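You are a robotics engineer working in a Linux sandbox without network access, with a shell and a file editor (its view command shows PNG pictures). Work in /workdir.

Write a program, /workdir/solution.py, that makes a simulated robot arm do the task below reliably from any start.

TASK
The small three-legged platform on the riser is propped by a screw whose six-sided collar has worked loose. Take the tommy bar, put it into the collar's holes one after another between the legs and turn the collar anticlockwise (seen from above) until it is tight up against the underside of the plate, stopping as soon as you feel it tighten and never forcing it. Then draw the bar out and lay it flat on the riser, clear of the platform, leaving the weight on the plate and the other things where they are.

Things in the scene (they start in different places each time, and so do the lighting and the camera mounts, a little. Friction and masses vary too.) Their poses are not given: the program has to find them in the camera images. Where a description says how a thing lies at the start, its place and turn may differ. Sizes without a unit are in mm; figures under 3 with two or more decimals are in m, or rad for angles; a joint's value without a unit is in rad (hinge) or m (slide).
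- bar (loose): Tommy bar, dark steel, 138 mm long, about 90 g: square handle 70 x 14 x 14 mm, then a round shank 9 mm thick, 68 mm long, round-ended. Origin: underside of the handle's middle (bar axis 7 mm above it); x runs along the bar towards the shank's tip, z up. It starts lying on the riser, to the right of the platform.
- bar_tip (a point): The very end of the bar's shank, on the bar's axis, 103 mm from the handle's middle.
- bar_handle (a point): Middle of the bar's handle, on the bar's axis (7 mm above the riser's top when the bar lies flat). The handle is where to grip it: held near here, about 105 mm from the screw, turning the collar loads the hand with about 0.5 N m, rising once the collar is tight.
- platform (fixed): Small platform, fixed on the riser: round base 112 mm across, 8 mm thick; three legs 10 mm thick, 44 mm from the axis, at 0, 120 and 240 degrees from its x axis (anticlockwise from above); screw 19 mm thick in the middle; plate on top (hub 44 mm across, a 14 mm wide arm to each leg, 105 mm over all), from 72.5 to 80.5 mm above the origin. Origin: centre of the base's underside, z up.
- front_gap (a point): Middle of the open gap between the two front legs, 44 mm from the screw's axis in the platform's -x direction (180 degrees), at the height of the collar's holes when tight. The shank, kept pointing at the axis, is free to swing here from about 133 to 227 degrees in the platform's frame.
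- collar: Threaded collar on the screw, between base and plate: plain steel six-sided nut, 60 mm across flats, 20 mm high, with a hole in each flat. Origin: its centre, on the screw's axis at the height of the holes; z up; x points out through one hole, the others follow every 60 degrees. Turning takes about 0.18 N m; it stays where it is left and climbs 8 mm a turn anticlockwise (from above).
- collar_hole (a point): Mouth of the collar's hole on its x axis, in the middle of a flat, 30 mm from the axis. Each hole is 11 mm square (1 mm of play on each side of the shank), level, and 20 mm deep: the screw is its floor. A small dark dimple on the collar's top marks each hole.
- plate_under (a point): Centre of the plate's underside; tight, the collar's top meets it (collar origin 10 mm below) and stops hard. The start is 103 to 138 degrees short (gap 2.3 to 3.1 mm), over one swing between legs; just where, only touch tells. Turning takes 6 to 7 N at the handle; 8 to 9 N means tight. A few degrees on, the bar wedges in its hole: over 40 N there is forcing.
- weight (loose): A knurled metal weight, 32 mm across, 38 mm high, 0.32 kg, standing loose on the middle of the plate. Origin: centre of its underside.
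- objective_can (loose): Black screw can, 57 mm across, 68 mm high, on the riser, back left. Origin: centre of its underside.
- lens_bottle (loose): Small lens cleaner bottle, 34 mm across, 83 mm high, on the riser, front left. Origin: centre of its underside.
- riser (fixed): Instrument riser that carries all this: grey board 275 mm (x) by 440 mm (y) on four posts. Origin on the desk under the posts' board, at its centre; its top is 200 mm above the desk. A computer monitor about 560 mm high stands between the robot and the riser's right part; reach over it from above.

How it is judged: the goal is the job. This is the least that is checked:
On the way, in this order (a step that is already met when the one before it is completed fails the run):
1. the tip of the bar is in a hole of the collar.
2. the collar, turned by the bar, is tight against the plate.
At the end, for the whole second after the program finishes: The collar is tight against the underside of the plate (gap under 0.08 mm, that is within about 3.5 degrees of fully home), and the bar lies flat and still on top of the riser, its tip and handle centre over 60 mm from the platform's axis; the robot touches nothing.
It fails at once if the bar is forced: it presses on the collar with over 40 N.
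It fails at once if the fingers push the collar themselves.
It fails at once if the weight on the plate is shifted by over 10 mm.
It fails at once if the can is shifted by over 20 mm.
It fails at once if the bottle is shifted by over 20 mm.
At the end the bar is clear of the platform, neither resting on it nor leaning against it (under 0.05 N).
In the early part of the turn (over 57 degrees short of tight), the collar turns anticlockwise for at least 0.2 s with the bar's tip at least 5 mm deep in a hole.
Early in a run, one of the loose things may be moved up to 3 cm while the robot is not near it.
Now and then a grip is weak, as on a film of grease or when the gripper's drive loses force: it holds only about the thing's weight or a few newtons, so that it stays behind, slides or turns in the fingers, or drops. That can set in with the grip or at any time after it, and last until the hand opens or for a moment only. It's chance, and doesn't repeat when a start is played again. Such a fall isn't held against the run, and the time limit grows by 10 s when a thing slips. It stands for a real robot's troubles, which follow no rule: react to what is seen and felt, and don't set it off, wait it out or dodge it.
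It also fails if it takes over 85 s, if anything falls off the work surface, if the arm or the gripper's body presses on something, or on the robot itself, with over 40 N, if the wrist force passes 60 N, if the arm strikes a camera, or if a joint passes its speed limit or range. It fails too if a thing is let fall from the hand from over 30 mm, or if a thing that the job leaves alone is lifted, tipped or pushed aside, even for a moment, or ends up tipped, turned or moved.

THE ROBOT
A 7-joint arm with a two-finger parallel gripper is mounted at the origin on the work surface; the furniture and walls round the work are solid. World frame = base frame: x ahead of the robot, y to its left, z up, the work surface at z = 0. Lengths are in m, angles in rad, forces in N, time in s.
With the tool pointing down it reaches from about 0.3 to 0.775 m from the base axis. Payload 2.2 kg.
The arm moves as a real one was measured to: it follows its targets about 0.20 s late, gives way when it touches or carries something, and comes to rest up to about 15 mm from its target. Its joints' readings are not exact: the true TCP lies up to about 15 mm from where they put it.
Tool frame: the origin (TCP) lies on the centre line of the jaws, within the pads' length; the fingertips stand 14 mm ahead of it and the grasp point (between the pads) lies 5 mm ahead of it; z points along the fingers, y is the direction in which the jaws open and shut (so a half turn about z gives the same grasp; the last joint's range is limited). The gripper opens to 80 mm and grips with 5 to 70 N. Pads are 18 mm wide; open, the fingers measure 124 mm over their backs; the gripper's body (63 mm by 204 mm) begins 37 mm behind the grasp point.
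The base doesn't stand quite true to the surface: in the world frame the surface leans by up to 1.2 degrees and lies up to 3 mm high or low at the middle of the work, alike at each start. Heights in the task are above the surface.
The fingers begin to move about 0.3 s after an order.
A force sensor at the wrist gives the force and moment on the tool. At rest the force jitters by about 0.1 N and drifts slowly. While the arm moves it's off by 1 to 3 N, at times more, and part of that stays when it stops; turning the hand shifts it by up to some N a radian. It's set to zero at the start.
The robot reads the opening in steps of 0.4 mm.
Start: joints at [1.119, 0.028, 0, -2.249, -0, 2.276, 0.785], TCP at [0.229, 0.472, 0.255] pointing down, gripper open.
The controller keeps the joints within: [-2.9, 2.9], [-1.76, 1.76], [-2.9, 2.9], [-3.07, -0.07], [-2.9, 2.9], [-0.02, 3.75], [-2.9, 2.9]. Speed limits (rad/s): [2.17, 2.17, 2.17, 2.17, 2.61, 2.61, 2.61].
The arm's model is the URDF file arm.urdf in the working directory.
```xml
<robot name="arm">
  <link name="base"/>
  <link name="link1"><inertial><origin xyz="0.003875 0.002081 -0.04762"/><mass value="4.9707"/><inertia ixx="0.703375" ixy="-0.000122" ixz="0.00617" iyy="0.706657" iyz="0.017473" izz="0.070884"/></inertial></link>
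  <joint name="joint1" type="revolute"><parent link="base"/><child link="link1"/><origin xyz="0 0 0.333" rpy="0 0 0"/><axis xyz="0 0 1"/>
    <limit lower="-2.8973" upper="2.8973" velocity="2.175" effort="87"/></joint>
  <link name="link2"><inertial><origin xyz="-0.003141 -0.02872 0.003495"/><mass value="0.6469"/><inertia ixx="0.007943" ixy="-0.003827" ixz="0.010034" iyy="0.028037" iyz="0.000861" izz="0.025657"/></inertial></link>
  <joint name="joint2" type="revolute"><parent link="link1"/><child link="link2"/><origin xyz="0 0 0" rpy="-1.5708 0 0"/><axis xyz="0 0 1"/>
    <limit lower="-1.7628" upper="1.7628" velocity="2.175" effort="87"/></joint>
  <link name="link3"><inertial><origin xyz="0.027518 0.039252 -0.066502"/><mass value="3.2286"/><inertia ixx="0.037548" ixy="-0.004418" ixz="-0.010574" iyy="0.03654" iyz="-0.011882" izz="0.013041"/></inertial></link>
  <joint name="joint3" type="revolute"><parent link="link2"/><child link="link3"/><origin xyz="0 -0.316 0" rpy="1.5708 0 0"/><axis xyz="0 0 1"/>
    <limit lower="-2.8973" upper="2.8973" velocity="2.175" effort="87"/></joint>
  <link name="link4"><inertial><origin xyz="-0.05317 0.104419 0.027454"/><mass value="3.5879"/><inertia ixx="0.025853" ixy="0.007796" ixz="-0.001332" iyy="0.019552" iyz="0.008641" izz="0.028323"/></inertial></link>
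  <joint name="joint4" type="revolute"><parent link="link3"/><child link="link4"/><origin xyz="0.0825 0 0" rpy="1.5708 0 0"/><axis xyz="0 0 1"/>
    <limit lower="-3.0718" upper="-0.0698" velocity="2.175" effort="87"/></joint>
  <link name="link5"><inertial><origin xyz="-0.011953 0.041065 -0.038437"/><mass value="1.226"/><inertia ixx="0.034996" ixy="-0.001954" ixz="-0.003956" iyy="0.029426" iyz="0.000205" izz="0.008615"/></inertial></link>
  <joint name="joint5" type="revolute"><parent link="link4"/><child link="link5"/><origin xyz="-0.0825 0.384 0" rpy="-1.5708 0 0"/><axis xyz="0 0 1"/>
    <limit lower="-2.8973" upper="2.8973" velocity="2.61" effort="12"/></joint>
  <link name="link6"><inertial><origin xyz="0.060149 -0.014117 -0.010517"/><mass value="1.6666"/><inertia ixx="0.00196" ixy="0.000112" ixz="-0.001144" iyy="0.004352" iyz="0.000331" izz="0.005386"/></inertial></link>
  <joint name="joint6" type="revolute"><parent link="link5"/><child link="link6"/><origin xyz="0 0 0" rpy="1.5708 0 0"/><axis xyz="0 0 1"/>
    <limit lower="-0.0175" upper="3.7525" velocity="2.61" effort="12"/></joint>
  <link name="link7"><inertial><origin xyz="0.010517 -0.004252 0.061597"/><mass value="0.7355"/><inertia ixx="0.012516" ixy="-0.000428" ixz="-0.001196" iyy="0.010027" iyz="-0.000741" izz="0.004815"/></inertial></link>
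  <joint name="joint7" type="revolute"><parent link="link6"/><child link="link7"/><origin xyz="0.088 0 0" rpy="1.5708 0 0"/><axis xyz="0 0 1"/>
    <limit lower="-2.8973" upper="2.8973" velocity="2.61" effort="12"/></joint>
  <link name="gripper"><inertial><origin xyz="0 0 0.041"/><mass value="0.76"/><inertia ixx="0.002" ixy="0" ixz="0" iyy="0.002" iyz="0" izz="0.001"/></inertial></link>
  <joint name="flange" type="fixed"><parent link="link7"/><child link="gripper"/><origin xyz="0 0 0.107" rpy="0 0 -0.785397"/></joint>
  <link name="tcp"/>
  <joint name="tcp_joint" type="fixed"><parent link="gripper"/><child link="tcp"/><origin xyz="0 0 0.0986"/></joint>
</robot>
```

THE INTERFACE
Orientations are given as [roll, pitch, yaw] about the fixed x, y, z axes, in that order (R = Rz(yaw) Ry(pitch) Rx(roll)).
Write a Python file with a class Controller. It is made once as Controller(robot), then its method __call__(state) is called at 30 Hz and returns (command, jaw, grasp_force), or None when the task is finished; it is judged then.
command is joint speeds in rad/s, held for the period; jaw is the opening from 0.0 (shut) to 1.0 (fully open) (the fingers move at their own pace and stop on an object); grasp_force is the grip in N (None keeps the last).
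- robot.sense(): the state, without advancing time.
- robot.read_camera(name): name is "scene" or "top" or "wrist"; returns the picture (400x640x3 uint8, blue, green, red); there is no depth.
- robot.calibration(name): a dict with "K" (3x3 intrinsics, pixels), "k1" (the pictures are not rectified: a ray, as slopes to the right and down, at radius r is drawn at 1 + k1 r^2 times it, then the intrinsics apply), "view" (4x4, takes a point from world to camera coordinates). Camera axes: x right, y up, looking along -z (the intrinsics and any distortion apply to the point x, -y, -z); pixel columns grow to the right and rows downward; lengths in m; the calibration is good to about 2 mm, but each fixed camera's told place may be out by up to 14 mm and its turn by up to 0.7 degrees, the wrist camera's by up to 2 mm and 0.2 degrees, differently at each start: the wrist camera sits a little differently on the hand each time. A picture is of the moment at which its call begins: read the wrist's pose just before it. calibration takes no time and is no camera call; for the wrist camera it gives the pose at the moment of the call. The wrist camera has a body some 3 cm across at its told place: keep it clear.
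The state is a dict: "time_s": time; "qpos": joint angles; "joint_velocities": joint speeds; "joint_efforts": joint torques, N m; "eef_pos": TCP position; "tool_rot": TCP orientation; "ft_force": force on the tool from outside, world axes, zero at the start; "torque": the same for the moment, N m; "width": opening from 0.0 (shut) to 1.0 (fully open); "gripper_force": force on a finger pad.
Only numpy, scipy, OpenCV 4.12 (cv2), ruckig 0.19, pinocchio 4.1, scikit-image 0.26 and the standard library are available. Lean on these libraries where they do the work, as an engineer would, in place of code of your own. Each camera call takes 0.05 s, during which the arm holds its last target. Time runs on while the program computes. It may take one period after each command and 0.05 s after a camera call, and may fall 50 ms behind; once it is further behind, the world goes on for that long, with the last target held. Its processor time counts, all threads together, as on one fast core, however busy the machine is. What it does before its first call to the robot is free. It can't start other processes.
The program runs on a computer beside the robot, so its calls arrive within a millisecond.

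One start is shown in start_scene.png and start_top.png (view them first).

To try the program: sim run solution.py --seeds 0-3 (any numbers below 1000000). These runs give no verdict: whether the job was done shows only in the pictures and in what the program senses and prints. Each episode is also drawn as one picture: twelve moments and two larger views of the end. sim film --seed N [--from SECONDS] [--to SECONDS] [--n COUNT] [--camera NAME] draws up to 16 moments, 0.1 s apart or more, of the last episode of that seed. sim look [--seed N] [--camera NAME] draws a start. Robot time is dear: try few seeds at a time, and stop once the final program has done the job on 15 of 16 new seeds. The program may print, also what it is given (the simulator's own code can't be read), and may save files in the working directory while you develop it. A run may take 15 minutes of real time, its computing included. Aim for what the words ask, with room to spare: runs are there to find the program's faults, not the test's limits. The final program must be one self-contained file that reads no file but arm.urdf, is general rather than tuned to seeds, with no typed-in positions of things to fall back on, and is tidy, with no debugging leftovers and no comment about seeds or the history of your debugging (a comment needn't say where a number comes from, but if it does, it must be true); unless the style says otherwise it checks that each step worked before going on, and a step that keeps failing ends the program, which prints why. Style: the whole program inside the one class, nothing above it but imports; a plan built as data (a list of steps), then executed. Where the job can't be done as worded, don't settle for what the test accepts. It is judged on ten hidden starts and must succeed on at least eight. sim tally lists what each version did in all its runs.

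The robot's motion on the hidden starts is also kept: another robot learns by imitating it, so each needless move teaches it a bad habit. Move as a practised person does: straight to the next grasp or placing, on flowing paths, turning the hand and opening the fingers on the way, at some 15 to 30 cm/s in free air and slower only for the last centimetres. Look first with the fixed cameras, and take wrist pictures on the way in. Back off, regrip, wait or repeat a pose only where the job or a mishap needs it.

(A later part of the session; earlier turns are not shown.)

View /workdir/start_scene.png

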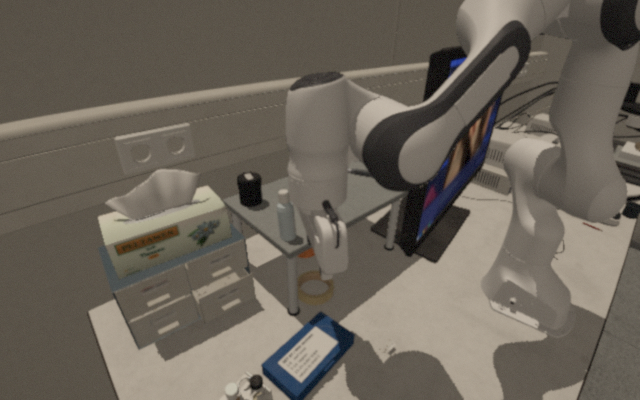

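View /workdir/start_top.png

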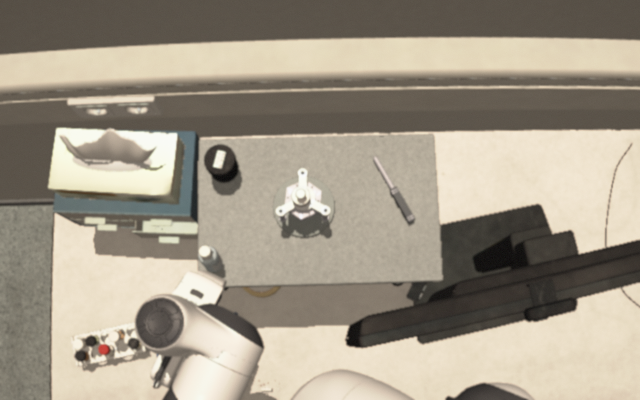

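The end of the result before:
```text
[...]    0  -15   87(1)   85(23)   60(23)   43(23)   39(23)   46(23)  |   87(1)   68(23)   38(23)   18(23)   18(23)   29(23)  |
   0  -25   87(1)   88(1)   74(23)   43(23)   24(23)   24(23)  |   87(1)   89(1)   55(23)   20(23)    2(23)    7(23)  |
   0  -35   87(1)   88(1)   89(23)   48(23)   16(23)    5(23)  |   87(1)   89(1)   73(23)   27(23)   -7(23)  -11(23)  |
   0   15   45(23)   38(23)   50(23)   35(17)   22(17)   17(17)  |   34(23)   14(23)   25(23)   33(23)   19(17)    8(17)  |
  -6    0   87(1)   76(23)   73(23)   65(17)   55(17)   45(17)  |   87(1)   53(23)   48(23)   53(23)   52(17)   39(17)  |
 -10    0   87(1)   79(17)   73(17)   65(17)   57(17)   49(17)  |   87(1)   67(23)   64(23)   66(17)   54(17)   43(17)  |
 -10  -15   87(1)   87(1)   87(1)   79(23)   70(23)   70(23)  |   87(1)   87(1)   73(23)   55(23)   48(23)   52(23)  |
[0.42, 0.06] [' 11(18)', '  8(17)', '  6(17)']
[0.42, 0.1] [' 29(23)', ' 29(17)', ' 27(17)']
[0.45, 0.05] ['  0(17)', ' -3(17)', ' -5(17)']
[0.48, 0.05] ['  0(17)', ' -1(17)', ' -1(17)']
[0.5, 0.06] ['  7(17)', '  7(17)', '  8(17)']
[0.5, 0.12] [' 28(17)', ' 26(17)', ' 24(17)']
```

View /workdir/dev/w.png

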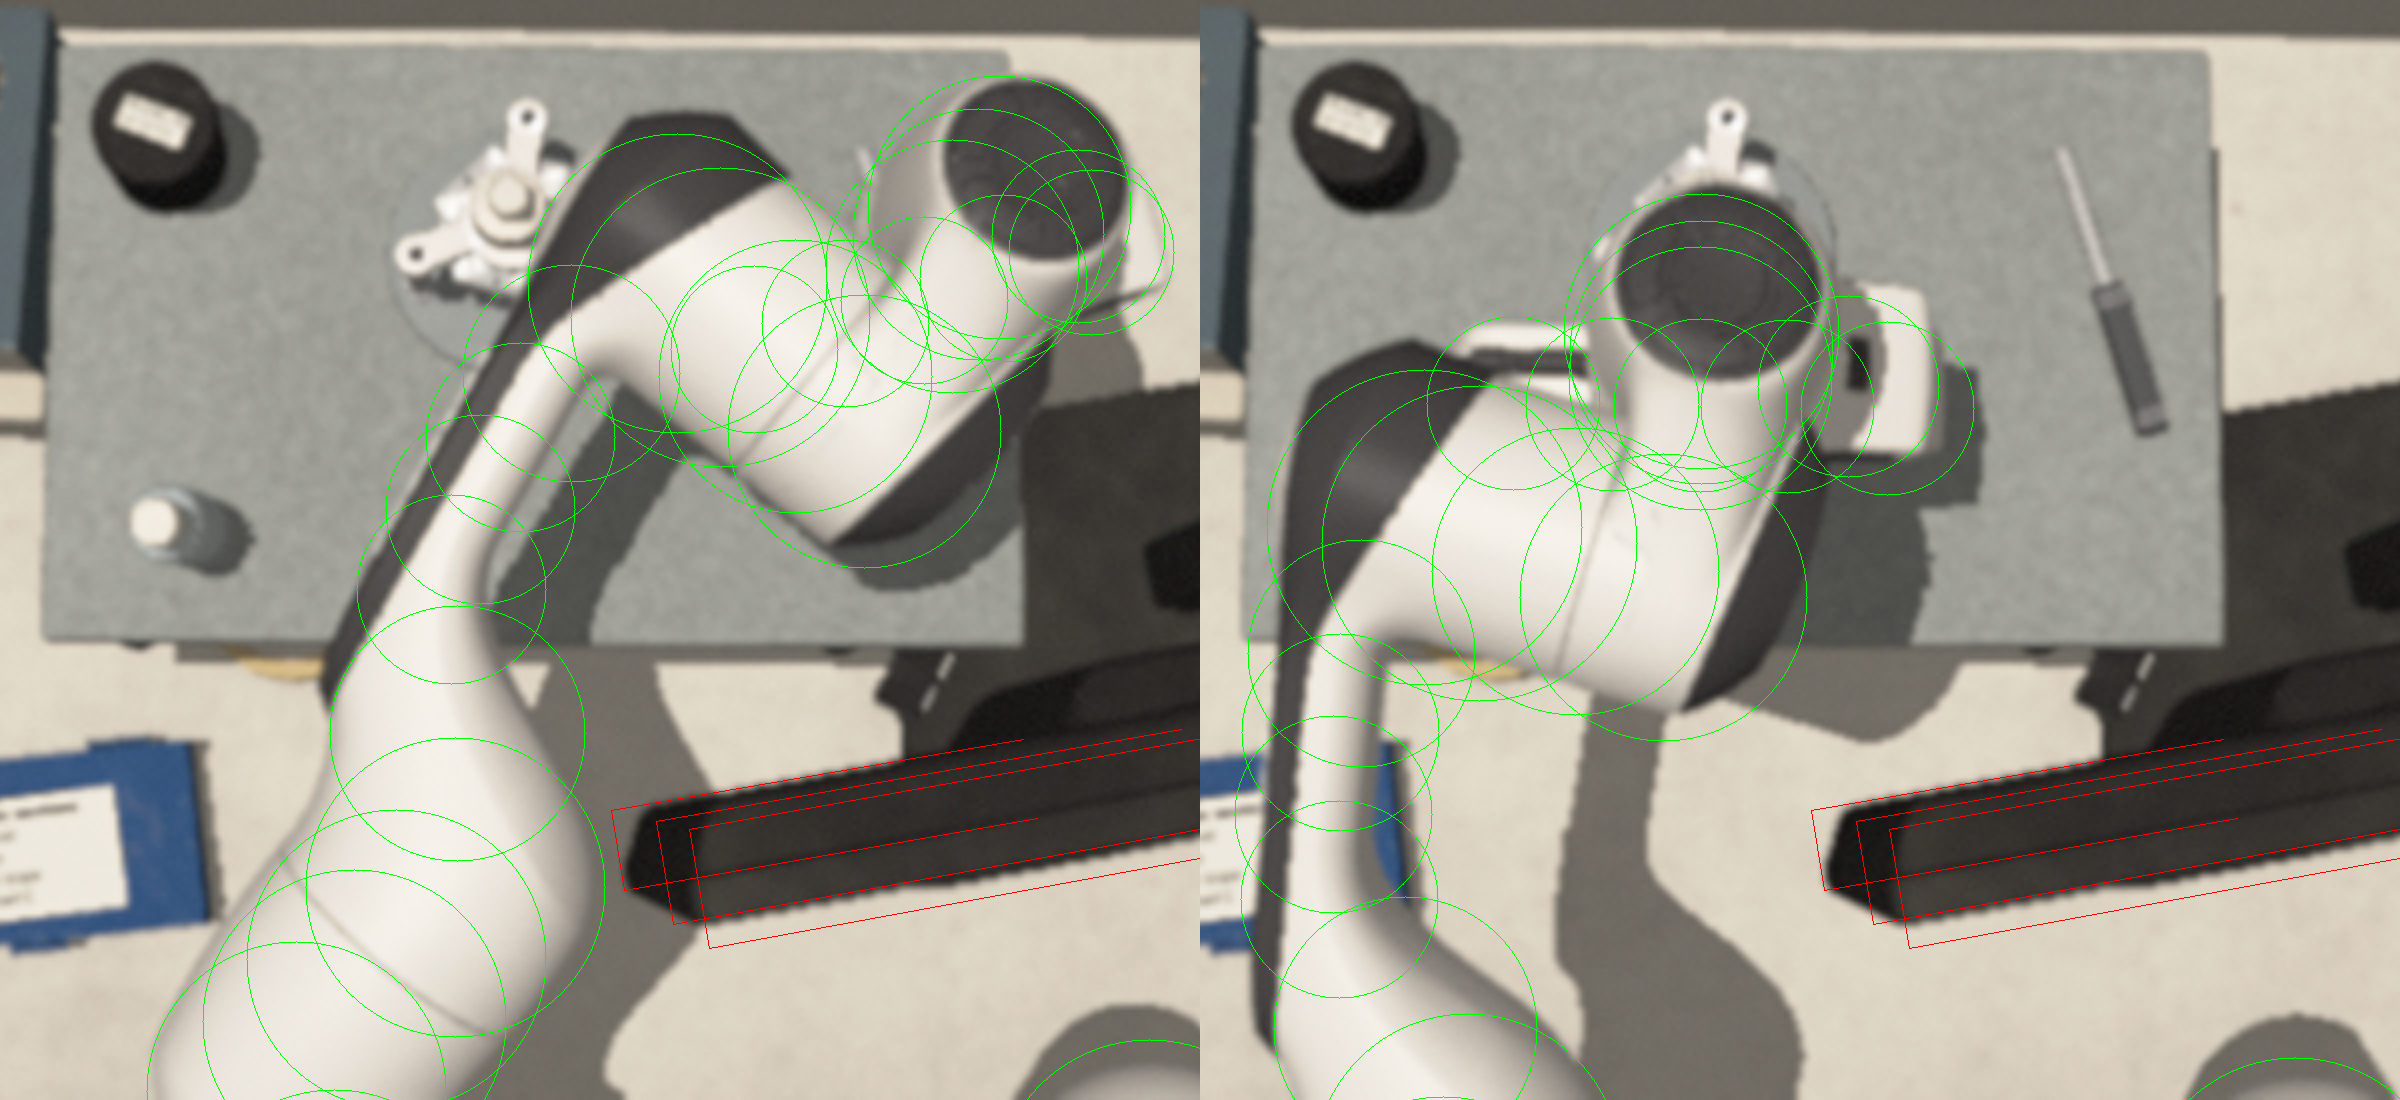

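```bash
cd /workdir; cat > dev/a8.py <<'E'
# friction: controller torque minus inertia while a joint slides
from dev.col import *
log,pics=pickle.load(open('dev/ex1.pkl','rb'))
t=np.array([l[0]['time_s'] for l in log]);g=lambda k:np.array([l[0][k] for l in log]);q=g('qpos');v=g('joint_velocities')
acc=np.gradient(v,t,axis=0);tau=g('joint_efforts')-np.array([pin.rnea(m,D,*a).copy() for a in zip(q,v,acc)])
for j in range(7):
    k=(np.abs(v[:,j])>.015)&(t>2.8);A=np.c_[np.sign(v[k,j]),v[k,j],acc[k,j],np.ones(k.sum())]
    x=np.linalg.lstsq(A,tau[k,j],rcond=None)[0];print(j+1,x,(A@x-tau[k,j]).std(),k.sum())
E
python -m dev.a8
cat > dev/arm.py <<'E'
from dev.col import *
class Arm:
    Kq=np.array([38,33,50,20,38,25,13.]);Dq=np.array([4.4,8,6,4,4.5,2.5,1.7]);Kx=np.repeat([380,11.],3);Dx=np.repeat([35,1.4],3)
    def __init__(s,q,fr=1.):
        s.q=q.copy();s.v=np.zeros(7);s.c=[q.copy()]*18;s.f=fr*np.array([.45,.7,.35,.5,1.2,.6,.38]);s.D=m.createData();s.ext=None
    def step(s,v,n=8):
        h=1/240
        for i in range(n):
            s.c=s.c[1:]+[s.c[-1]+v*h];e=s.c[0]-s.q
            J=pin.computeFrameJacobian(m,s.D,s.q,F,pin.LOCAL_WORLD_ALIGNED).copy();Jf=J.copy();Jf[:3]+=np.cross(J[3:].T,[0,0,.08]).T
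            M=pin.crba(m,s.D,s.q);M=np.triu(M)+np.triu(M,1).T+np.eye(7)*.1
            B=np.diag(s.Dq)+Jf.T*s.Dx@Jf;tau=s.Kq*e+Jf.T@(s.Kx*(Jf@e))
            if s.ext: pin.framesForwardKinematics(m,s.D,s.q);tau=tau+J.T@s.ext(s.D.oMf[F])
            A=M+h*B;b=M@s.v+h*tau;x=s.v.copy()
            for it in range(12):
                for j in range(7):
                    r=b[j]-A[j]@x+A[j,j]*x[j];x[j]=np.sign(r)*max(abs(r)-h*s.f[j],0)/A[j,j]
            s.v=x;s.q=s.q+h*x
if __name__=='__main__':
    log,pics=pickle.load(open('dev/ex1.pkl','rb'));a=Arm(log[0][0]['qpos']);E=[];last=a.q.copy()
    for l,n in zip(log,log[1:]):
        a.step((l[1]-last)*30);last=l[1];a.step(np.zeros(7),int(round((n[0]['time_s']-l[0]['time_s'])*240))-8)
        pin.framesForwardKinematics(m,D,a.q);E.append(np.r_[a.q-n[0]['qpos'],D.oMf[F].translation-n[0]['eef_pos']])
    print(np.std(E,0),np.std(E[100:],0))
E
python -m dev.arm
cat > dev/tune.py <<'E'
from dev.arm import *
from multiprocessing import Pool
def ik(T,q):
    for i in range(3):
        J=pin.computeFrameJacobian(m,D,q,F,pin.LOCAL_WORLD_ALIGNED);pin.framesForwardKinematics(m,D,q);C=D.oMf[F]
        e=np.r_[T[0]-C.translation,pin.log3(T[1]@C.rotation.T)];d=np.r_[-1.3-q[0],-1.55-q[1],np.zeros(5)]*.5;Jw=J/np.array([1,3]+[1e-3]*5)
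        q=q+d+Jw.T@np.linalg.solve(Jw@J.T,e-J@d)
    return q
def pose(x):
    R=Ro.from_euler('ZX',[x[1],x[2]]).as_matrix()@np.diag([1,-1,-1]);return np.array([.48,.26,.26+x[3]])+R@[-x[0]-.088,0,-.008],R
def tip(q): pin.framesForwardKinematics(m,D,q);return D.oMf[F].act(np.array([.088,0,.008]))
def run(a):
    ff,kp,ki,dl,fr=a
    x0=np.array([0,0.,0,.09]);S=[(0,1,[.04,-.5,0,0]),(.3,1.2,[0,0,0,-.09]),(1.8,1,[-.025,0,0,0]),(3,2,[0,1,-.3,0]),(5.2,.7,[.025,0,0,0]),(5.7,1.3,[0,-1.05,.3,0]),(7.3,1,[-.025,0,0,0])]
    q=np.array([-1.3,-1.55,1.2,-2.3,1.4,1.3,0])
    for i in range(9):q=ik(pose(x0),q)
    A=Arm(q,fr);c=q.copy();H=[q]*7;z=np.zeros(7);I=np.zeros(7);E=[]
    for k in range(270):
        x=x0+sum(np.array(d)*(lambda u:u**3*(10-15*u+6*u*u))(np.clip((k/30-t)/T,0,1)) for t,T,d in S)
        qn=ik(pose(x),q);z=np.clip(z+(qn-q)/dl,-1,1);q=qn;H=H[1:]+[q];e=H[0]-A.q
        J=pin.computeFrameJacobian(m,D,q,F,pin.LOCAL_WORLD_ALIGNED).copy();J[:3]+=np.cross(J[3:].T,[0,0,.08]).T;K=np.diag(A.Kq)+J.T*A.Kx@J
        I+=ki*e/30
        cn=q+I+kp*e+np.linalg.solve(K,ff*z*np.array([.45,.7,.35,.5,1.2,.6,.38]));E.append(tip(A.q)-tip(H[0]));A.step((cn-c)*30);c=cn
    E=np.array(E)*1e3;n=np.linalg.norm(E,axis=1);return a,np.array([n[60:75].max(),n[225:240].max(),n[-1],np.sqrt((n**2).mean()),n.max()]).round(1)
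if __name__=='__main__':
    L=[(0,0,0,.002,1),(0,0,2,.002,1),(0,1,4,.002,1)]+[(.9,kp,ki,dl,fr) for dl in (.0005,.002) for kp,ki in ((0,0),(0,2),(.6,2),(.6,4),(1.2,3)) for fr in (.75,1,1.3)]
    for r in Pool(4).map(run,L):print(*r)
E
OMP_NUM_THREADS=1 python -m dev.tune
```

```text
1 [ 0.7739 -0.2544  0.197   0.2923] 0.08120105674909978 228
2 [ 0.4974  1.0361  0.1436 -0.4974] 0.035017640922145724 45
3 [ 0.8538 -0.4105  0.0813 -0.4582] 0.06130348773875582 202
4 [ 0.7839 -0.0796  0.0979  0.5273] 0.03985691910908735 212
5 [1.1541 0.4488 0.0416 0.1827] 0.06796311199558809 103
6 [ 0.6307  0.0536  0.0171 -0.0923] 0.0472983848785806 211
7 [ 0.4044 -0.0391  0.0338 -0.0004] 0.011968224524145 241
[0.0081 0.0139 0.0065 0.0045 0.0021 0.0045 0.0036 0.001  0.0016 0.0025] [0.004  0.0009 0.0028 0.0033 0.0015 0.0029 0.0033 0.0008 0.0013 0.0012]
(0, 0, 0, 0.002, 1) [5.9 6.3 6.2 4.9 8.4]
(0, 0, 2, 0.002, 1) [4.5 6.  1.1 4.5 9.7]
(0, 1, 4, 0.002, 1) [ 9.   4.5  1.3  4.2 10.2]
(0.9, 0, 0, 0.0005, 0.75) [1.3 2.1 2.5 2.1 5.9]
(0.9, 0, 0, 0.0005, 1) [1.9 1.9 1.1 1.9 6. ]
(0.9, 0, 0, 0.0005, 1.3) [3.9 3.4 2.5 2.7 6.1]
(0.9, 0, 2, 0.0005, 0.75) [2.4 2.5 1.6 2.7 6.7]
(0.9, 0, 2, 0.0005, 1) [2.6 3.7 0.9 2.7 7.3]
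(0.9, 0, 2, 0.0005, 1.3) [2.8 5.3 0.5 3.4 8.2]
(0.9, 0.6, 2, 0.0005, 0.75) [2.6 2.9 1.1 2.1 5.8]
(0.9, 0.6, 2, 0.0005, 1) [1.8 2.7 1.5 2.  6.2]
(0.9, 0.6, 2, 0.0005, 1.3) [2.2 2.5 1.1 2.3 6.8]
(0.9, 0.6, 4, 0.0005, 0.75) [6.  3.8 1.8 3.  7.7]
(0.9, 0.6, 4, 0.0005, 1) [5.7 4.  2.4 3.1 8.1]
(0.9, 0.6, 4, 0.0005, 1.3) [5.3 3.6 3.1 3.2 8.4]
(0.9, 1.2, 3, 0.0005, 0.75) [7.  6.1 4.4 3.8 7.8]
(0.9, 1.2, 3, 0.0005, 1) [6.  5.4 3.5 3.7 7.7]
(0.9, 1.2, 3, 0.0005, 1.3) [4.9 3.9 1.3 3.1 7. ]
(0.9, 0, 0, 0.002, 0.75) [1.4 2.  2.5 2.1 5.9]
(0.9, 0, 0, 0.002, 1) [1.9 1.9 1.1 1.9 6. ]
(0.9, 0, 0, 0.002, 1.3) [3.9 3.6 2.4 2.7 6.1]
(0.9, 0, 2, 0.002, 0.75) [2.8 3.  1.8 2.8 6.7]
(0.9, 0, 2, 0.002, 1) [2.7 3.5 1.1 2.8 7.4]
(0.9, 0, 2, 0.002, 1.3) [2.8 5.3 0.4 3.3 8.2]
(0.9, 0.6, 2, 0.002, 0.75) [2.1 3.1 1.2 2.1 5.9]
(0.9, 0.6, 2, 0.002, 1) [2.  3.  1.5 2.  6.2]
(0.9, 0.6, 2, 0.002, 1.3) [2.4 2.5 1.4 2.2 6.8]
(0.9, 0.6, 4, 0.002, 0.75) [4.9 4.2 1.6 3.  8. ]
(0.9, 0.6, 4, 0.002, 1) [4.8 4.4 2.3 3.1 8.2]
(0.9, 0.6, 4, 0.002, 1.3) [4.4 4.  3.3 3.1 8.4]
(0.9, 1.2, 3, 0.002, 0.75) [6.7 7.6 5.3 4.1 9.1]
(0.9, 1.2, 3, 0.002, 1) [5.6 5.1 3.8 3.5 7.5]
(0.9, 1.2, 3, 0.002, 1.3) [4.5 4.2 1.8 3.3 6.9]
```

```bash
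cd /workdir; cat > dev/a9.py <<'E'
from dev.col import *
from scipy.optimize import least_squares
log,pics=pickle.load(open('dev/ex1.pkl','rb'))
t=np.array([l[0]['time_s'] for l in log]);g=lambda k:np.array([l[0][k] for l in log]);qc=np.array([l[1] for l in log]);q=g('qpos');v=g('joint_velocities')
tk=np.c_[t,t+1/30-1e-6].ravel();ck=np.stack([np.vstack([q[:1],qc[:-1]]),qc],1).reshape(-1,7)
G=np.array([pin.computeGeneralizedGravity(m,D,a).copy() for a in q]);tau=g('joint_efforts')-G
acc=np.gradient(v,t,axis=0);I=np.array([pin.rnea(m,D,*a).copy() for a in zip(q,v,acc)])-G
J=np.array([pin.computeFrameJacobian(m,D,a,F,pin.LOCAL_WORLD_ALIGNED).copy() for a in q])
k=t>2.8
def model(p):
    e=np.array([np.interp(t-p[0],tk,ck[:,j]) for j in range(7)]).T-q
    Jf=J.copy(); Jf[:,:3]+=np.cross(J[:,3:].transpose(0,2,1),[0,0,p[19]]).transpose(0,2,1)
    w=np.einsum('nij,nj->ni',Jf,e)*np.repeat(p[15:17],3)-np.einsum('nij,nj->ni',Jf,v)*np.repeat(p[17:19],3)
    return e*p[1:8]-v*p[8:15]+np.einsum('nij,ni->nj',Jf,w)
p0=np.array([.05,40,30,50,25,35,25,10,4,6,5,5,3,2,1,400,15,37,2,.1])
B=np.c_[np.ones(len(t)),np.sin(q[:,1:6]),G[:,1:4]/20][k]
def res(p):
    r=(model(p)-tau)[k];return (r-B@np.linalg.lstsq(B,r,rcond=None)[0]).ravel()
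r=least_squares(res,p0,x_scale=p0,loss='soft_l1',f_scale=.05);print(r.x,r.fun.reshape(-1,7).std(0))
T=model(r.x)-I
for j in range(7):
    k=(np.abs(v[:,j])>.015)&(t>2.8);A=np.c_[np.sign(v[k,j]),v[k,j],acc[k,j],np.ones(k.sum())]
    x=np.linalg.lstsq(A,T[k,j],rcond=None)[0];print(j+1,x,(A@x-T[k,j]).std(),k.sum())
E
python -m dev.a9
```

```text
[  0.0719  40.3899  30.0021  50.1226  24.6423  32.8144  24.1889   9.6231   4.8602   8.2351   5.8499   5.8498   3.3685   2.2286   1.1878 393.4722  15.2921
  35.986    2.0272   0.0928] [0.0817 0.023  0.0277 0.0449 0.0216 0.0178 0.0193]
1 [0.7387 0.2256 0.1676 0.5025] 0.12686554545604825 228
2 [ 0.4261  1.5175  0.2108 -0.4261] 0.04728923248467813 45
3 [ 0.8338 -0.168   0.0559 -0.6266] 0.07783437255632136 202
4 [ 0.7777 -0.253   0.0559  0.2497] 0.08513458217757168 212
5 [1.1236 0.3332 0.0489 0.1301] 0.04831993367167415 103
6 [ 0.6184  0.0656  0.017  -0.0183] 0.05296718786808811 211
7 [ 0.4091 -0.0458  0.0299  0.0309] 0.023594033694355088 241
```

```bash
cd /workdir; python - <<'E'
s=open('dev/arm.py').read()
s=s.replace("[38,33,50,20,38,25,13.]","[40,30,50,25,35,25,10.]").replace("[4.4,8,6,4,4.5,2.5,1.7]","[4.9,8.2,5.8,5.8,3.5,2.25,1.2]").replace("[380,11.]","[400,15.]").replace("[35,1.4]","[36,2.]").replace("[.45,.7,.35,.5,1.2,.6,.38]","[.75,.85,.83,.78,1.15,.62,.41]").replace("[0,0,.08]","[0,0,.0986]").replace("np.eye(7)*.1","np.diag([.15,.15,.06,.06,.05,.02,.03])").replace("tau=s.Kq*e+","tau=-s.b+s.Kq*e+").replace("s.ext=None","s.ext=None;s.b=np.array([.5,0,-.6,.25,.13,0,.03])")
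open('dev/arm.py','w').write(s)
s=open('dev/tune.py').read()
a=s.index("def run");s=s[:a]+'''
def run1(a,fr,seed):
    ff,kp,ki,lam,eps,dyn=a
    x0=np.array([0,0.,0,.09]);S=[(0,1,[.04,-.5,0,0]),(.3,1.2,[0,0,0,-.09]),(1.8,1,[-.025,0,0,0]),(3,2,[0,1,-.3,0]),(5.2,.7,[.025,0,0,0]),(5.7,1.3,[0,-1.05,.3,0]),(7.3,1,[-.025,0,0,0])]
    q=np.array([-1.3,-1.55,1.2,-2.3,1.4,1.3,0])
    for i in range(9):q=ik(pose(x0),q)
    A=Arm(q,fr);A.f*=1+.1*np.random.default_rng(seed).normal(size=7);c=q.copy();H=[q]*9;z=np.zeros(7);I=np.zeros(7);E=[];C=[]
    for k in range(-45,270):
        x=x0+sum(np.array(d)*(lambda u:u**3*(10-15*u+6*u*u))(np.clip((k/30-t)/T,0,1)) for t,T,d in S)
        q=ik(pose(x),q);H=[q]+H[:-1];v=(H[0]-H[2])*15;ac=(H[0]-2*H[1]+H[2])*900
        ref=H[4] if dyn else H[6];e=ref-A.q
        J=pin.computeFrameJacobian(m,D,q,F,pin.LOCAL_WORLD_ALIGNED).copy();J[:3]+=np.cross(J[3:].T,[0,0,.0986]).T;K=np.diag(A.Kq)+J.T*A.Kx@J
        I+=ki*(K@e)/30
        w=v+lam*e
        z=np.clip(z+w/30/eps,-1,1) if eps<.0009 else z+.5*(np.tanh(w/eps)-z)
        tau=ff*z*np.array([.75,.85,.83,.78,1.15,.62,.41])+I
        if dyn: tau=tau+(np.diag(A.Dq)+J.T*A.Dx@J)@v+(pin.crba(m,D,q)+.05*np.eye(7))@ac
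        cn=(H[1] if dyn else q)+kp*e+np.linalg.solve(K,tau);E.append(tip(A.q)-tip(ref));A.step((cn-c)*30);c=cn
    E=np.array(E[45:])*1e3;n=np.linalg.norm(E,axis=1);return np.array([n[58:75].max(),n[223:240].max(),n[-1],np.sqrt((n**2).mean()),n.max()])
def run(a): return a,np.array([run1(a,fr,i) for i,fr in enumerate((.85,1,1.2))]).mean(0).round(1)
if __name__=='__main__':
    L=[(.85,kp,ki,lam,eps,dyn) for dyn in (0,1) for kp,ki in ((0,1),(0,2.5),(.5,2)) for lam,eps in ((0,.0005),(3,.0005),(3,.005),(3,.02))]
    for r in Pool(4).map(run,L):print(*r)
'''
open('dev/tune.py','w').write(s)
E
export OMP_NUM_THREADS=1; python -m dev.arm; python -m dev.tune
```

```text
[0.0054 0.0109 0.006  0.0018 0.0021 0.0017 0.0021 0.0007 0.0012 0.0022] [0.0014 0.0011 0.0008 0.0007 0.0016 0.0013 0.0017 0.0004 0.0005 0.0004]
(0.85, 0, 1, 0, 0.0005, 0) [3.1 3.2 1.7 2.7 5.7]
(0.85, 0, 1, 3, 0.0005, 0) [2.9 2.7 0.5 2.5 5.8]
(0.85, 0, 1, 3, 0.005, 0) [3.1 2.7 0.9 2.6 5.8]
(0.85, 0, 1, 3, 0.02, 0) [3.9 3.5 2.4 3.  6. ]
(0.85, 0, 2.5, 0, 0.0005, 0) [2.4 6.5 0.7 3.5 7.4]
(0.85, 0, 2.5, 3, 0.0005, 0) [2.6 4.  1.7 2.9 7.4]
(0.85, 0, 2.5, 3, 0.005, 0) [2.5 4.4 1.4 3.  7.4]
(0.85, 0, 2.5, 3, 0.02, 0) [3.2 4.6 0.5 3.2 7.6]
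(0.85, 0.5, 2, 0, 0.0005, 0) [2.  2.9 1.2 2.2 5.8]
(0.85, 0.5, 2, 3, 0.0005, 0) [2.1 2.2 0.5 2.1 5.8]
(0.85, 0.5, 2, 3, 0.005, 0) [2.2 2.5 0.7 2.2 5.9]
(0.85, 0.5, 2, 3, 0.02, 0) [2.5 3.3 0.8 2.4 5.9]
(0.85, 0, 1, 0, 0.0005, 1) [1.5 1.2 0.3 1.3 3.8]
(0.85, 0, 1, 3, 0.0005, 1) [1.5 1.3 0.3 1.3 3.8]
(0.85, 0, 1, 3, 0.005, 1) [1.7 1.4 0.7 1.4 3.8]
(0.85, 0, 1, 3, 0.02, 1) [2.6 2.3 1.6 1.8 4. ]
(0.85, 0, 2.5, 0, 0.0005, 1) [1.4 1.7 0.7 1.2 3.6]
(0.85, 0, 2.5, 3, 0.0005, 1) [1.4 1.7 0.7 1.2 3.6]
(0.85, 0, 2.5, 3, 0.005, 1) [1.7 2.  0.5 1.3 3.8]
(0.85, 0, 2.5, 3, 0.02, 1) [2.9 2.4 1.2 1.7 4.7]
(0.85, 0.5, 2, 0, 0.0005, 1) [1.  0.7 0.1 1.  3.1]
(0.85, 0.5, 2, 3, 0.0005, 1) [0.9 0.8 0.1 0.9 3.1]
(0.85, 0.5, 2, 3, 0.005, 1) [1.2 1.  0.4 1.  3.1]
(0.85, 0.5, 2, 3, 0.02, 1) [2.1 1.8 1.  1.4 3.6]
```

```bash
cd /workdir; cat > solution.py <<'E'
import itertools
from collections import deque, namedtuple

import cv2
import numpy as np
import pinocchio as pin
from scipy.optimize import least_squares


class Controller:
    """Tightens the platform's collar with the tommy bar and puts the bar back."""

    class Mishap(Exception):
        """A step did not have the result it should."""

    View = namedtuple("View", "grey K k1 from_work")

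    # The things (m, rad); heights are above the riser's top.
    RISER_TOP = 0.200
    LEG_RADIUS, PLATE_TOP = 0.044, 0.0805
    MOUTH_RADIUS, DIMPLE_RADIUS, HOLE_HEIGHT = 0.030, 0.0264, 0.0625
    RISE_PER_RAD = 0.008 / (2 * np.pi)
    HOLE_STEP = np.radians(60)
    LEAST_TURN, MOST_TURN = np.radians(103), np.radians(138)
    HANDLE_TO_TIP, HANDLE_HALF, BAR_HALF, SHANK_RADIUS = 0.103, 0.035, 0.007, 0.0045
    MONITOR_HALF = 0.019

    # How the job is done.
    GRIP_AHEAD = 0.015
    GRIP_DEPTH = 0.0095
    GRIP_FORCE = 70.0
    CARRY_HEIGHT = 0.137
    TIP_OUT, TIP_IN = 0.039, 0.015
    HALF_SWING = np.radians(42)

    # The arm.
    DT, LAG = 1 / 30, 0.133
    JOINT_STIFFNESS = np.array([40.0, 30, 50, 25, 35, 25, 10])
    JOINT_DAMPING = np.array([4.9, 8.2, 5.8, 5.8, 3.5, 2.25, 1.2])
    JOINT_FRICTION = np.array([0.75, 0.85, 0.83, 0.78, 1.15, 0.62, 0.41])
    FLANGE_STIFFNESS, FLANGE_DAMPING = np.repeat([400.0, 15.0], 3), np.repeat([36.0, 2.0], 3)
    SHOULDER_OUT = np.array([-1.3, -1.55])
    ARM_BALLS = ((5, (0, 0, -0.26), 0.055), (5, (0, 0, -0.225), 0.055), (5, (0, 0.035, -0.18), 0.047),
                 (6, (0, 0, 0.012), 0.05), (6, (0, 0, -0.02), 0.05), (7, (0, 0, 0.07), 0.047),
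                 (7, (0.053, 0.053, 0.14), 0.035), (7, (-0.053, -0.053, 0.14), 0.035))

    OFFSETS, LEAN, MOUNT, PLATFORM, YAW = slice(0, 7), slice(7, 9), slice(9, 15), slice(15, 18), 18

    def __init__(self, robot):
        cv2.setNumThreads(1)
        self.robot = robot
        self.model = pin.buildModelFromUrdf("arm.urdf")
        self.data = self.model.createData()
        self.tcp, self.flange = self.model.getFrameId("tcp"), self.model.getFrameId("gripper")
        self.script = self._execute()

    def __call__(self, state):
        self.state = state
        return next(self.script, None)

    # ------------------------------------------------------------------ pictures

    def _picture(self, name, from_work):
        cal = self.robot.calibration(name)
        grey = cv2.cvtColor(self.robot.read_camera(name), cv2.COLOR_BGR2GRAY).astype(np.float32)
        return self.View(grey, cal["K"], cal["k1"], from_work)

    @staticmethod
    def _project(view, points):
        p = points @ view.from_work.rotation.T + view.from_work.translation
        slope = p[..., :2] / p[..., 2:]
        slope = slope * (1 + view.k1 * (slope ** 2).sum(-1, keepdims=True))
        return slope * np.diag(view.K)[:2] + view.K[:2, 2]

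    @staticmethod
    def _plan_view(view, centre, half, step, heading=0.0):
        """Log brightness on the level plane through centre; columns run along heading, rows to its left."""
        n = np.round(np.broadcast_to(half, 2) / step).astype(int)
        axes = pin.rpy.rpyToMatrix(0, 0, heading)[:, :2] * step
        corner = centre - axes @ n
        homography = np.c_[view.from_work.rotation @ axes, view.from_work.act(corner)]
        maps = cv2.initUndistortRectifyMap(view.K, np.array([view.k1, 0, 0, 0]), np.linalg.inv(homography),
                                           np.eye(3), tuple(2 * n + 1), cv2.CV_32FC1)
        seen = cv2.inRange(maps[0], 0, view.grey.shape[1] - 1) & cv2.inRange(maps[1], 0, view.grey.shape[0] - 1)
        image = np.log(cv2.remap(view.grey, *maps, cv2.INTER_LINEAR, borderMode=cv2.BORDER_REPLICATE) + 8)
        return image, seen, lambda col, row: corner + np.stack([col, row], -1) @ axes.T

    @staticmethod
    def _ring(radius):
        n = int(np.ceil(radius))
        ring = np.zeros((2 * n + 1, 2 * n + 1), np.uint8)
        angles = np.linspace(0, 2 * np.pi, 16, endpoint=False)
        ring[np.round(n + radius * np.sin(angles)).astype(int), np.round(n + radius * np.cos(angles)).astype(int)] = 1
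        return ring

    def _spots(self, view, centre, half, step, radius, ring, contrast, sign=1):
        """Round spots darker (sign -1: brighter) than a whole ring about them, the clearest first."""
        image, seen, to_work = self._plan_view(view, centre, half, step)
        image = sign * image
        smooth = cv2.GaussianBlur(image, (0, 0), 0.3 * radius / step)
        kernel = self._ring(ring / step)
        depth = (cv2.erode(smooth, kernel) - smooth) * (cv2.erode(seen, kernel, borderValue=0) > 0)
        n = len(kernel) // 2
        depth = cv2.GaussianBlur(depth, (0, 0), 0.7)
        rows, cols = np.nonzero((depth == cv2.dilate(depth, np.ones(kernel.shape))) & (depth > contrast))
        dy, dx = np.mgrid[-n:n + 1, -n:n + 1]
        spots = []
        for i in np.argsort(-depth[rows, cols])[:24]:
            row, col = rows[i], cols[i]
            patch = cv2.getRectSubPix(image, kernel.shape, (float(col), float(row)))
            weight = np.clip((smooth[row, col] - patch) / depth[row, col] + 0.8, 0, 0.5) * (np.hypot(dx, dy) < n)
            spots.append(to_work(col + np.average(dx, weights=weight), row + np.average(dy, weights=weight)))
        return np.reshape(spots, (-1, 3))

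    def _find_legs(self, view, centre, half, step):
        """The three dark screw heads on the plate: the platform's axis and the turn of its rear leg."""
        spots = self._spots(view, centre, half, step, 0.003, 0.006, 0.15)
        if len(spots) < 3:
            return None
        triples = spots[np.array(list(itertools.combinations(range(len(spots)), 3)))]
        sides = np.linalg.norm(triples - np.roll(triples, 1, axis=1), axis=2) / (self.LEG_RADIUS * np.sqrt(3))
        misfit = np.ptp(sides, axis=1) + 0.4 * np.abs(sides.mean(axis=1) - 1)
        if misfit.min() > 0.09:
            return None
        legs = triples[misfit.argmin()]
        arms = (legs - legs.mean(axis=0)) @ [1, 1j, 0]
        return legs.mean(axis=0), np.angle((arms ** 3).sum()) / 3

    def _find_bar(self, view, centre, half, headings):
        """The dark handle lying level at the height of centre: its middle and the heading of the shank."""
        step, best = 0.002, (0.12, None, None)

        def shifted(image, along, across):
            return np.roll(image, (-round(across / step), -round(along / step)), (0, 1))

        for heading in headings:
            image, seen, to_work = self._plan_view(view, centre, (half + 0.06, half + 0.02), step, heading)
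            patch = cv2.blur(image, (11, 5))
            valley = np.minimum(shifted(patch, 0, 0.018), shifted(patch, 0, -0.018)) - patch
            parts = np.array([shifted(valley, along, 0) for along in (-0.024, 0, 0.024)])
            ends = np.minimum(shifted(patch, 0.048, 0), shifted(patch, -0.048, 0)) - cv2.blur(image, (33, 5))
            score = (parts.min(axis=0) + parts.mean(axis=0) + ends) / 3 * (seen > 0)
            score = score[10:-10, 30:-30]
            row, col = np.unravel_index(score.argmax(), score.shape)
            if score[row, col] > best[0]:
                best = score[row, col], to_work(col + 30, row + 10), heading
        _, middle, heading = best
        return None if middle is None else (middle, heading)

    def _shank_end(self, view, middle, heading):
        """Of the two ways that the handle may point, the one in which a thin line continues it."""
        def line(way):
            image = self._plan_view(view, middle + 0.07 * self._ahead(way), (0.025, 0.012), 0.001, way)[0]
            return np.abs(np.diff(np.median(image, axis=1))).sum()
        return self._wrap(max(heading, heading + np.pi, key=line))

    def _find_monitor(self, view):
        """The monitor's left end and its direction, at the height of the wrist: the long black thing."""
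        centre = self._under_camera(view, self.RISER_TOP + 0.25)
        image, seen, to_work = self._plan_view(view, centre, (0.25, 0.4), 0.002)
        image = cv2.GaussianBlur(image, (0, 0), 1)
        black = (image < np.percentile(image[seen > 0], 3) + 0.6) & (seen > 0)
        black = cv2.morphologyEx(black.astype(np.uint8), cv2.MORPH_OPEN, np.ones((9, 9)))
        _, labels, stats, _ = cv2.connectedComponentsWithStats(black)
        darkness = np.bincount(labels.ravel(), np.maximum(np.percentile(image, 3) + 0.4 - image, 0).ravel())
        points = to_work(*np.nonzero(labels == 1 + darkness[1:].argmax())[::-1])[:, :2]
        points = points[points[:, 1] > points[:, 1].max() - 0.1]
        way = np.linalg.svd(points - points.mean(axis=0), full_matrices=False)[2][0]
        way *= -np.sign(way[1])
        along = (points - points.mean(axis=0)) @ way
        return points.mean(axis=0) + way * (along.min() + 0.01 + self.MONITOR_HALF), way

    def _find_can(self, view, near, half):
        image, seen, to_work = self._plan_view(view, np.r_[near[:2], self.RISER_TOP + 0.06], half + 0.025, 0.002)
        rim = cv2.dilate(cv2.blur(image, (2, 2)), self._ring(11.5), borderValue=10)
        row, col = np.unravel_index(rim.argmin(), rim.shape)
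        return to_work(col, row)[:2] if rim[row, col] < np.percentile(image, 70) - 0.75 else None

    def _find_bottle(self, view, near, half, others):
        caps = self._spots(view, np.r_[near[:2], self.RISER_TOP + 0.083], half + 0.015, 0.002, 0.009, 0.015, 0.1, -1)
        caps = [cap[:2] for cap in caps if all(np.linalg.norm(cap[:2] - place) > size for place, size in others)]
        return caps[0] if caps else None

    @staticmethod
    def _under_camera(view, height):
        camera = view.from_work.inverse()
        return camera.translation + camera.rotation[:, 2] * (height - camera.translation[2]) / camera.rotation[2, 2]

    @staticmethod
    def _ahead(heading):
        return np.array([np.cos(heading), np.sin(heading), 0.0])

    @staticmethod
    def _wrap(angle, period=2 * np.pi):
        return (angle + period / 2) % period - period / 2
E
cat > dev/t1.py <<'E'
from dev.u import *
import pinocchio as pin, time
from solution import Controller
c=Controller(None)
cal=pickle.load(open(glob.glob('dev/probe_*.pkl')[0],'rb'))['top'][1]
fw=pin.SE3(np.diag([1.,-1,-1,1])@cal['view']);ims=[]
for s in range(1,41):
    im=cv2.imread('pics/look_%d.png'%s);v=c.View(cv2.cvtColor(im,6).astype(np.float32),cal['K'],cal['k1'],fw);t=[time.time()]
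    L=c._find_legs(v,c._under_camera(v,.2805),(.3,.45),.0015);t.append(time.time())
    if L is None: print(s,'no legs');continue
    p,yaw=L
    b=c._find_bar(v,np.r_[p[0],p[1]-.18,.207],.14,np.radians(np.arange(0,180,7.5)));t.append(time.time())
    h=c._shank_end(v,*b);mo=c._find_monitor(v);t.append(time.time())
    near=p[:2]+[-.03,.13];can=c._find_can(v,near,.13);bo=c._find_bottle(v,near,.13,[(p[:2],.065)]+([(can,.035)] if can is not None else []));t.append(time.time())
    print(s,p[:2],np.degrees(yaw).round(),b[0][:2],np.degrees(h).round(),*mo,can,bo,np.diff(t).round(3))
    im=cv2.resize(im,None,fx=2,fy=2);P=lambda x:tuple(np.int32(c._project(v,np.array(x))*2+.5))
    for k in range(3): cv2.circle(im,P(p+.044*c._ahead(yaw+k*2.094)),6,(0,0,255),2)
    cv2.line(im,P(b[0]),P(b[0]+.103*c._ahead(h)),(0,0,255),2);cv2.line(im,P([*mo[0],.45]),P([*(mo[0]+.15*mo[1]),.45]),(0,255,0),2)
    if can is not None: cv2.circle(im,P([*can,.26]),34,(0,255,0),2)
    if bo is not None: cv2.circle(im,P([*bo,.283]),14,(255,0,0),2)
    ims.append(cv2.resize(im[200:760,340:980],None,fx=.4,fy=.4,interpolation=cv2.INTER_AREA))
ims+=[ims[0]*0]*(40-len(ims))
cv2.imwrite('dev/t.png',np.vstack([np.hstack(ims[i:i+8]) for i in range(0,40,8)]))
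E
for s in $(seq 28 40); do sim look --seed $s --camera top >/dev/null; done; python -m dev.t1
```

View /workdir/dev/t.png

```text
Traceback (most recent call last):
  File "/workdir/dev/t1.py", line 4, in <module>
    c=Controller(None)
  File "/workdir/solution.py", line 55, in __init__
    self.script = self._execute()
                  ^^^^^^^^^^^^^
AttributeError: 'Controller' object has no attribute '_execute'
```

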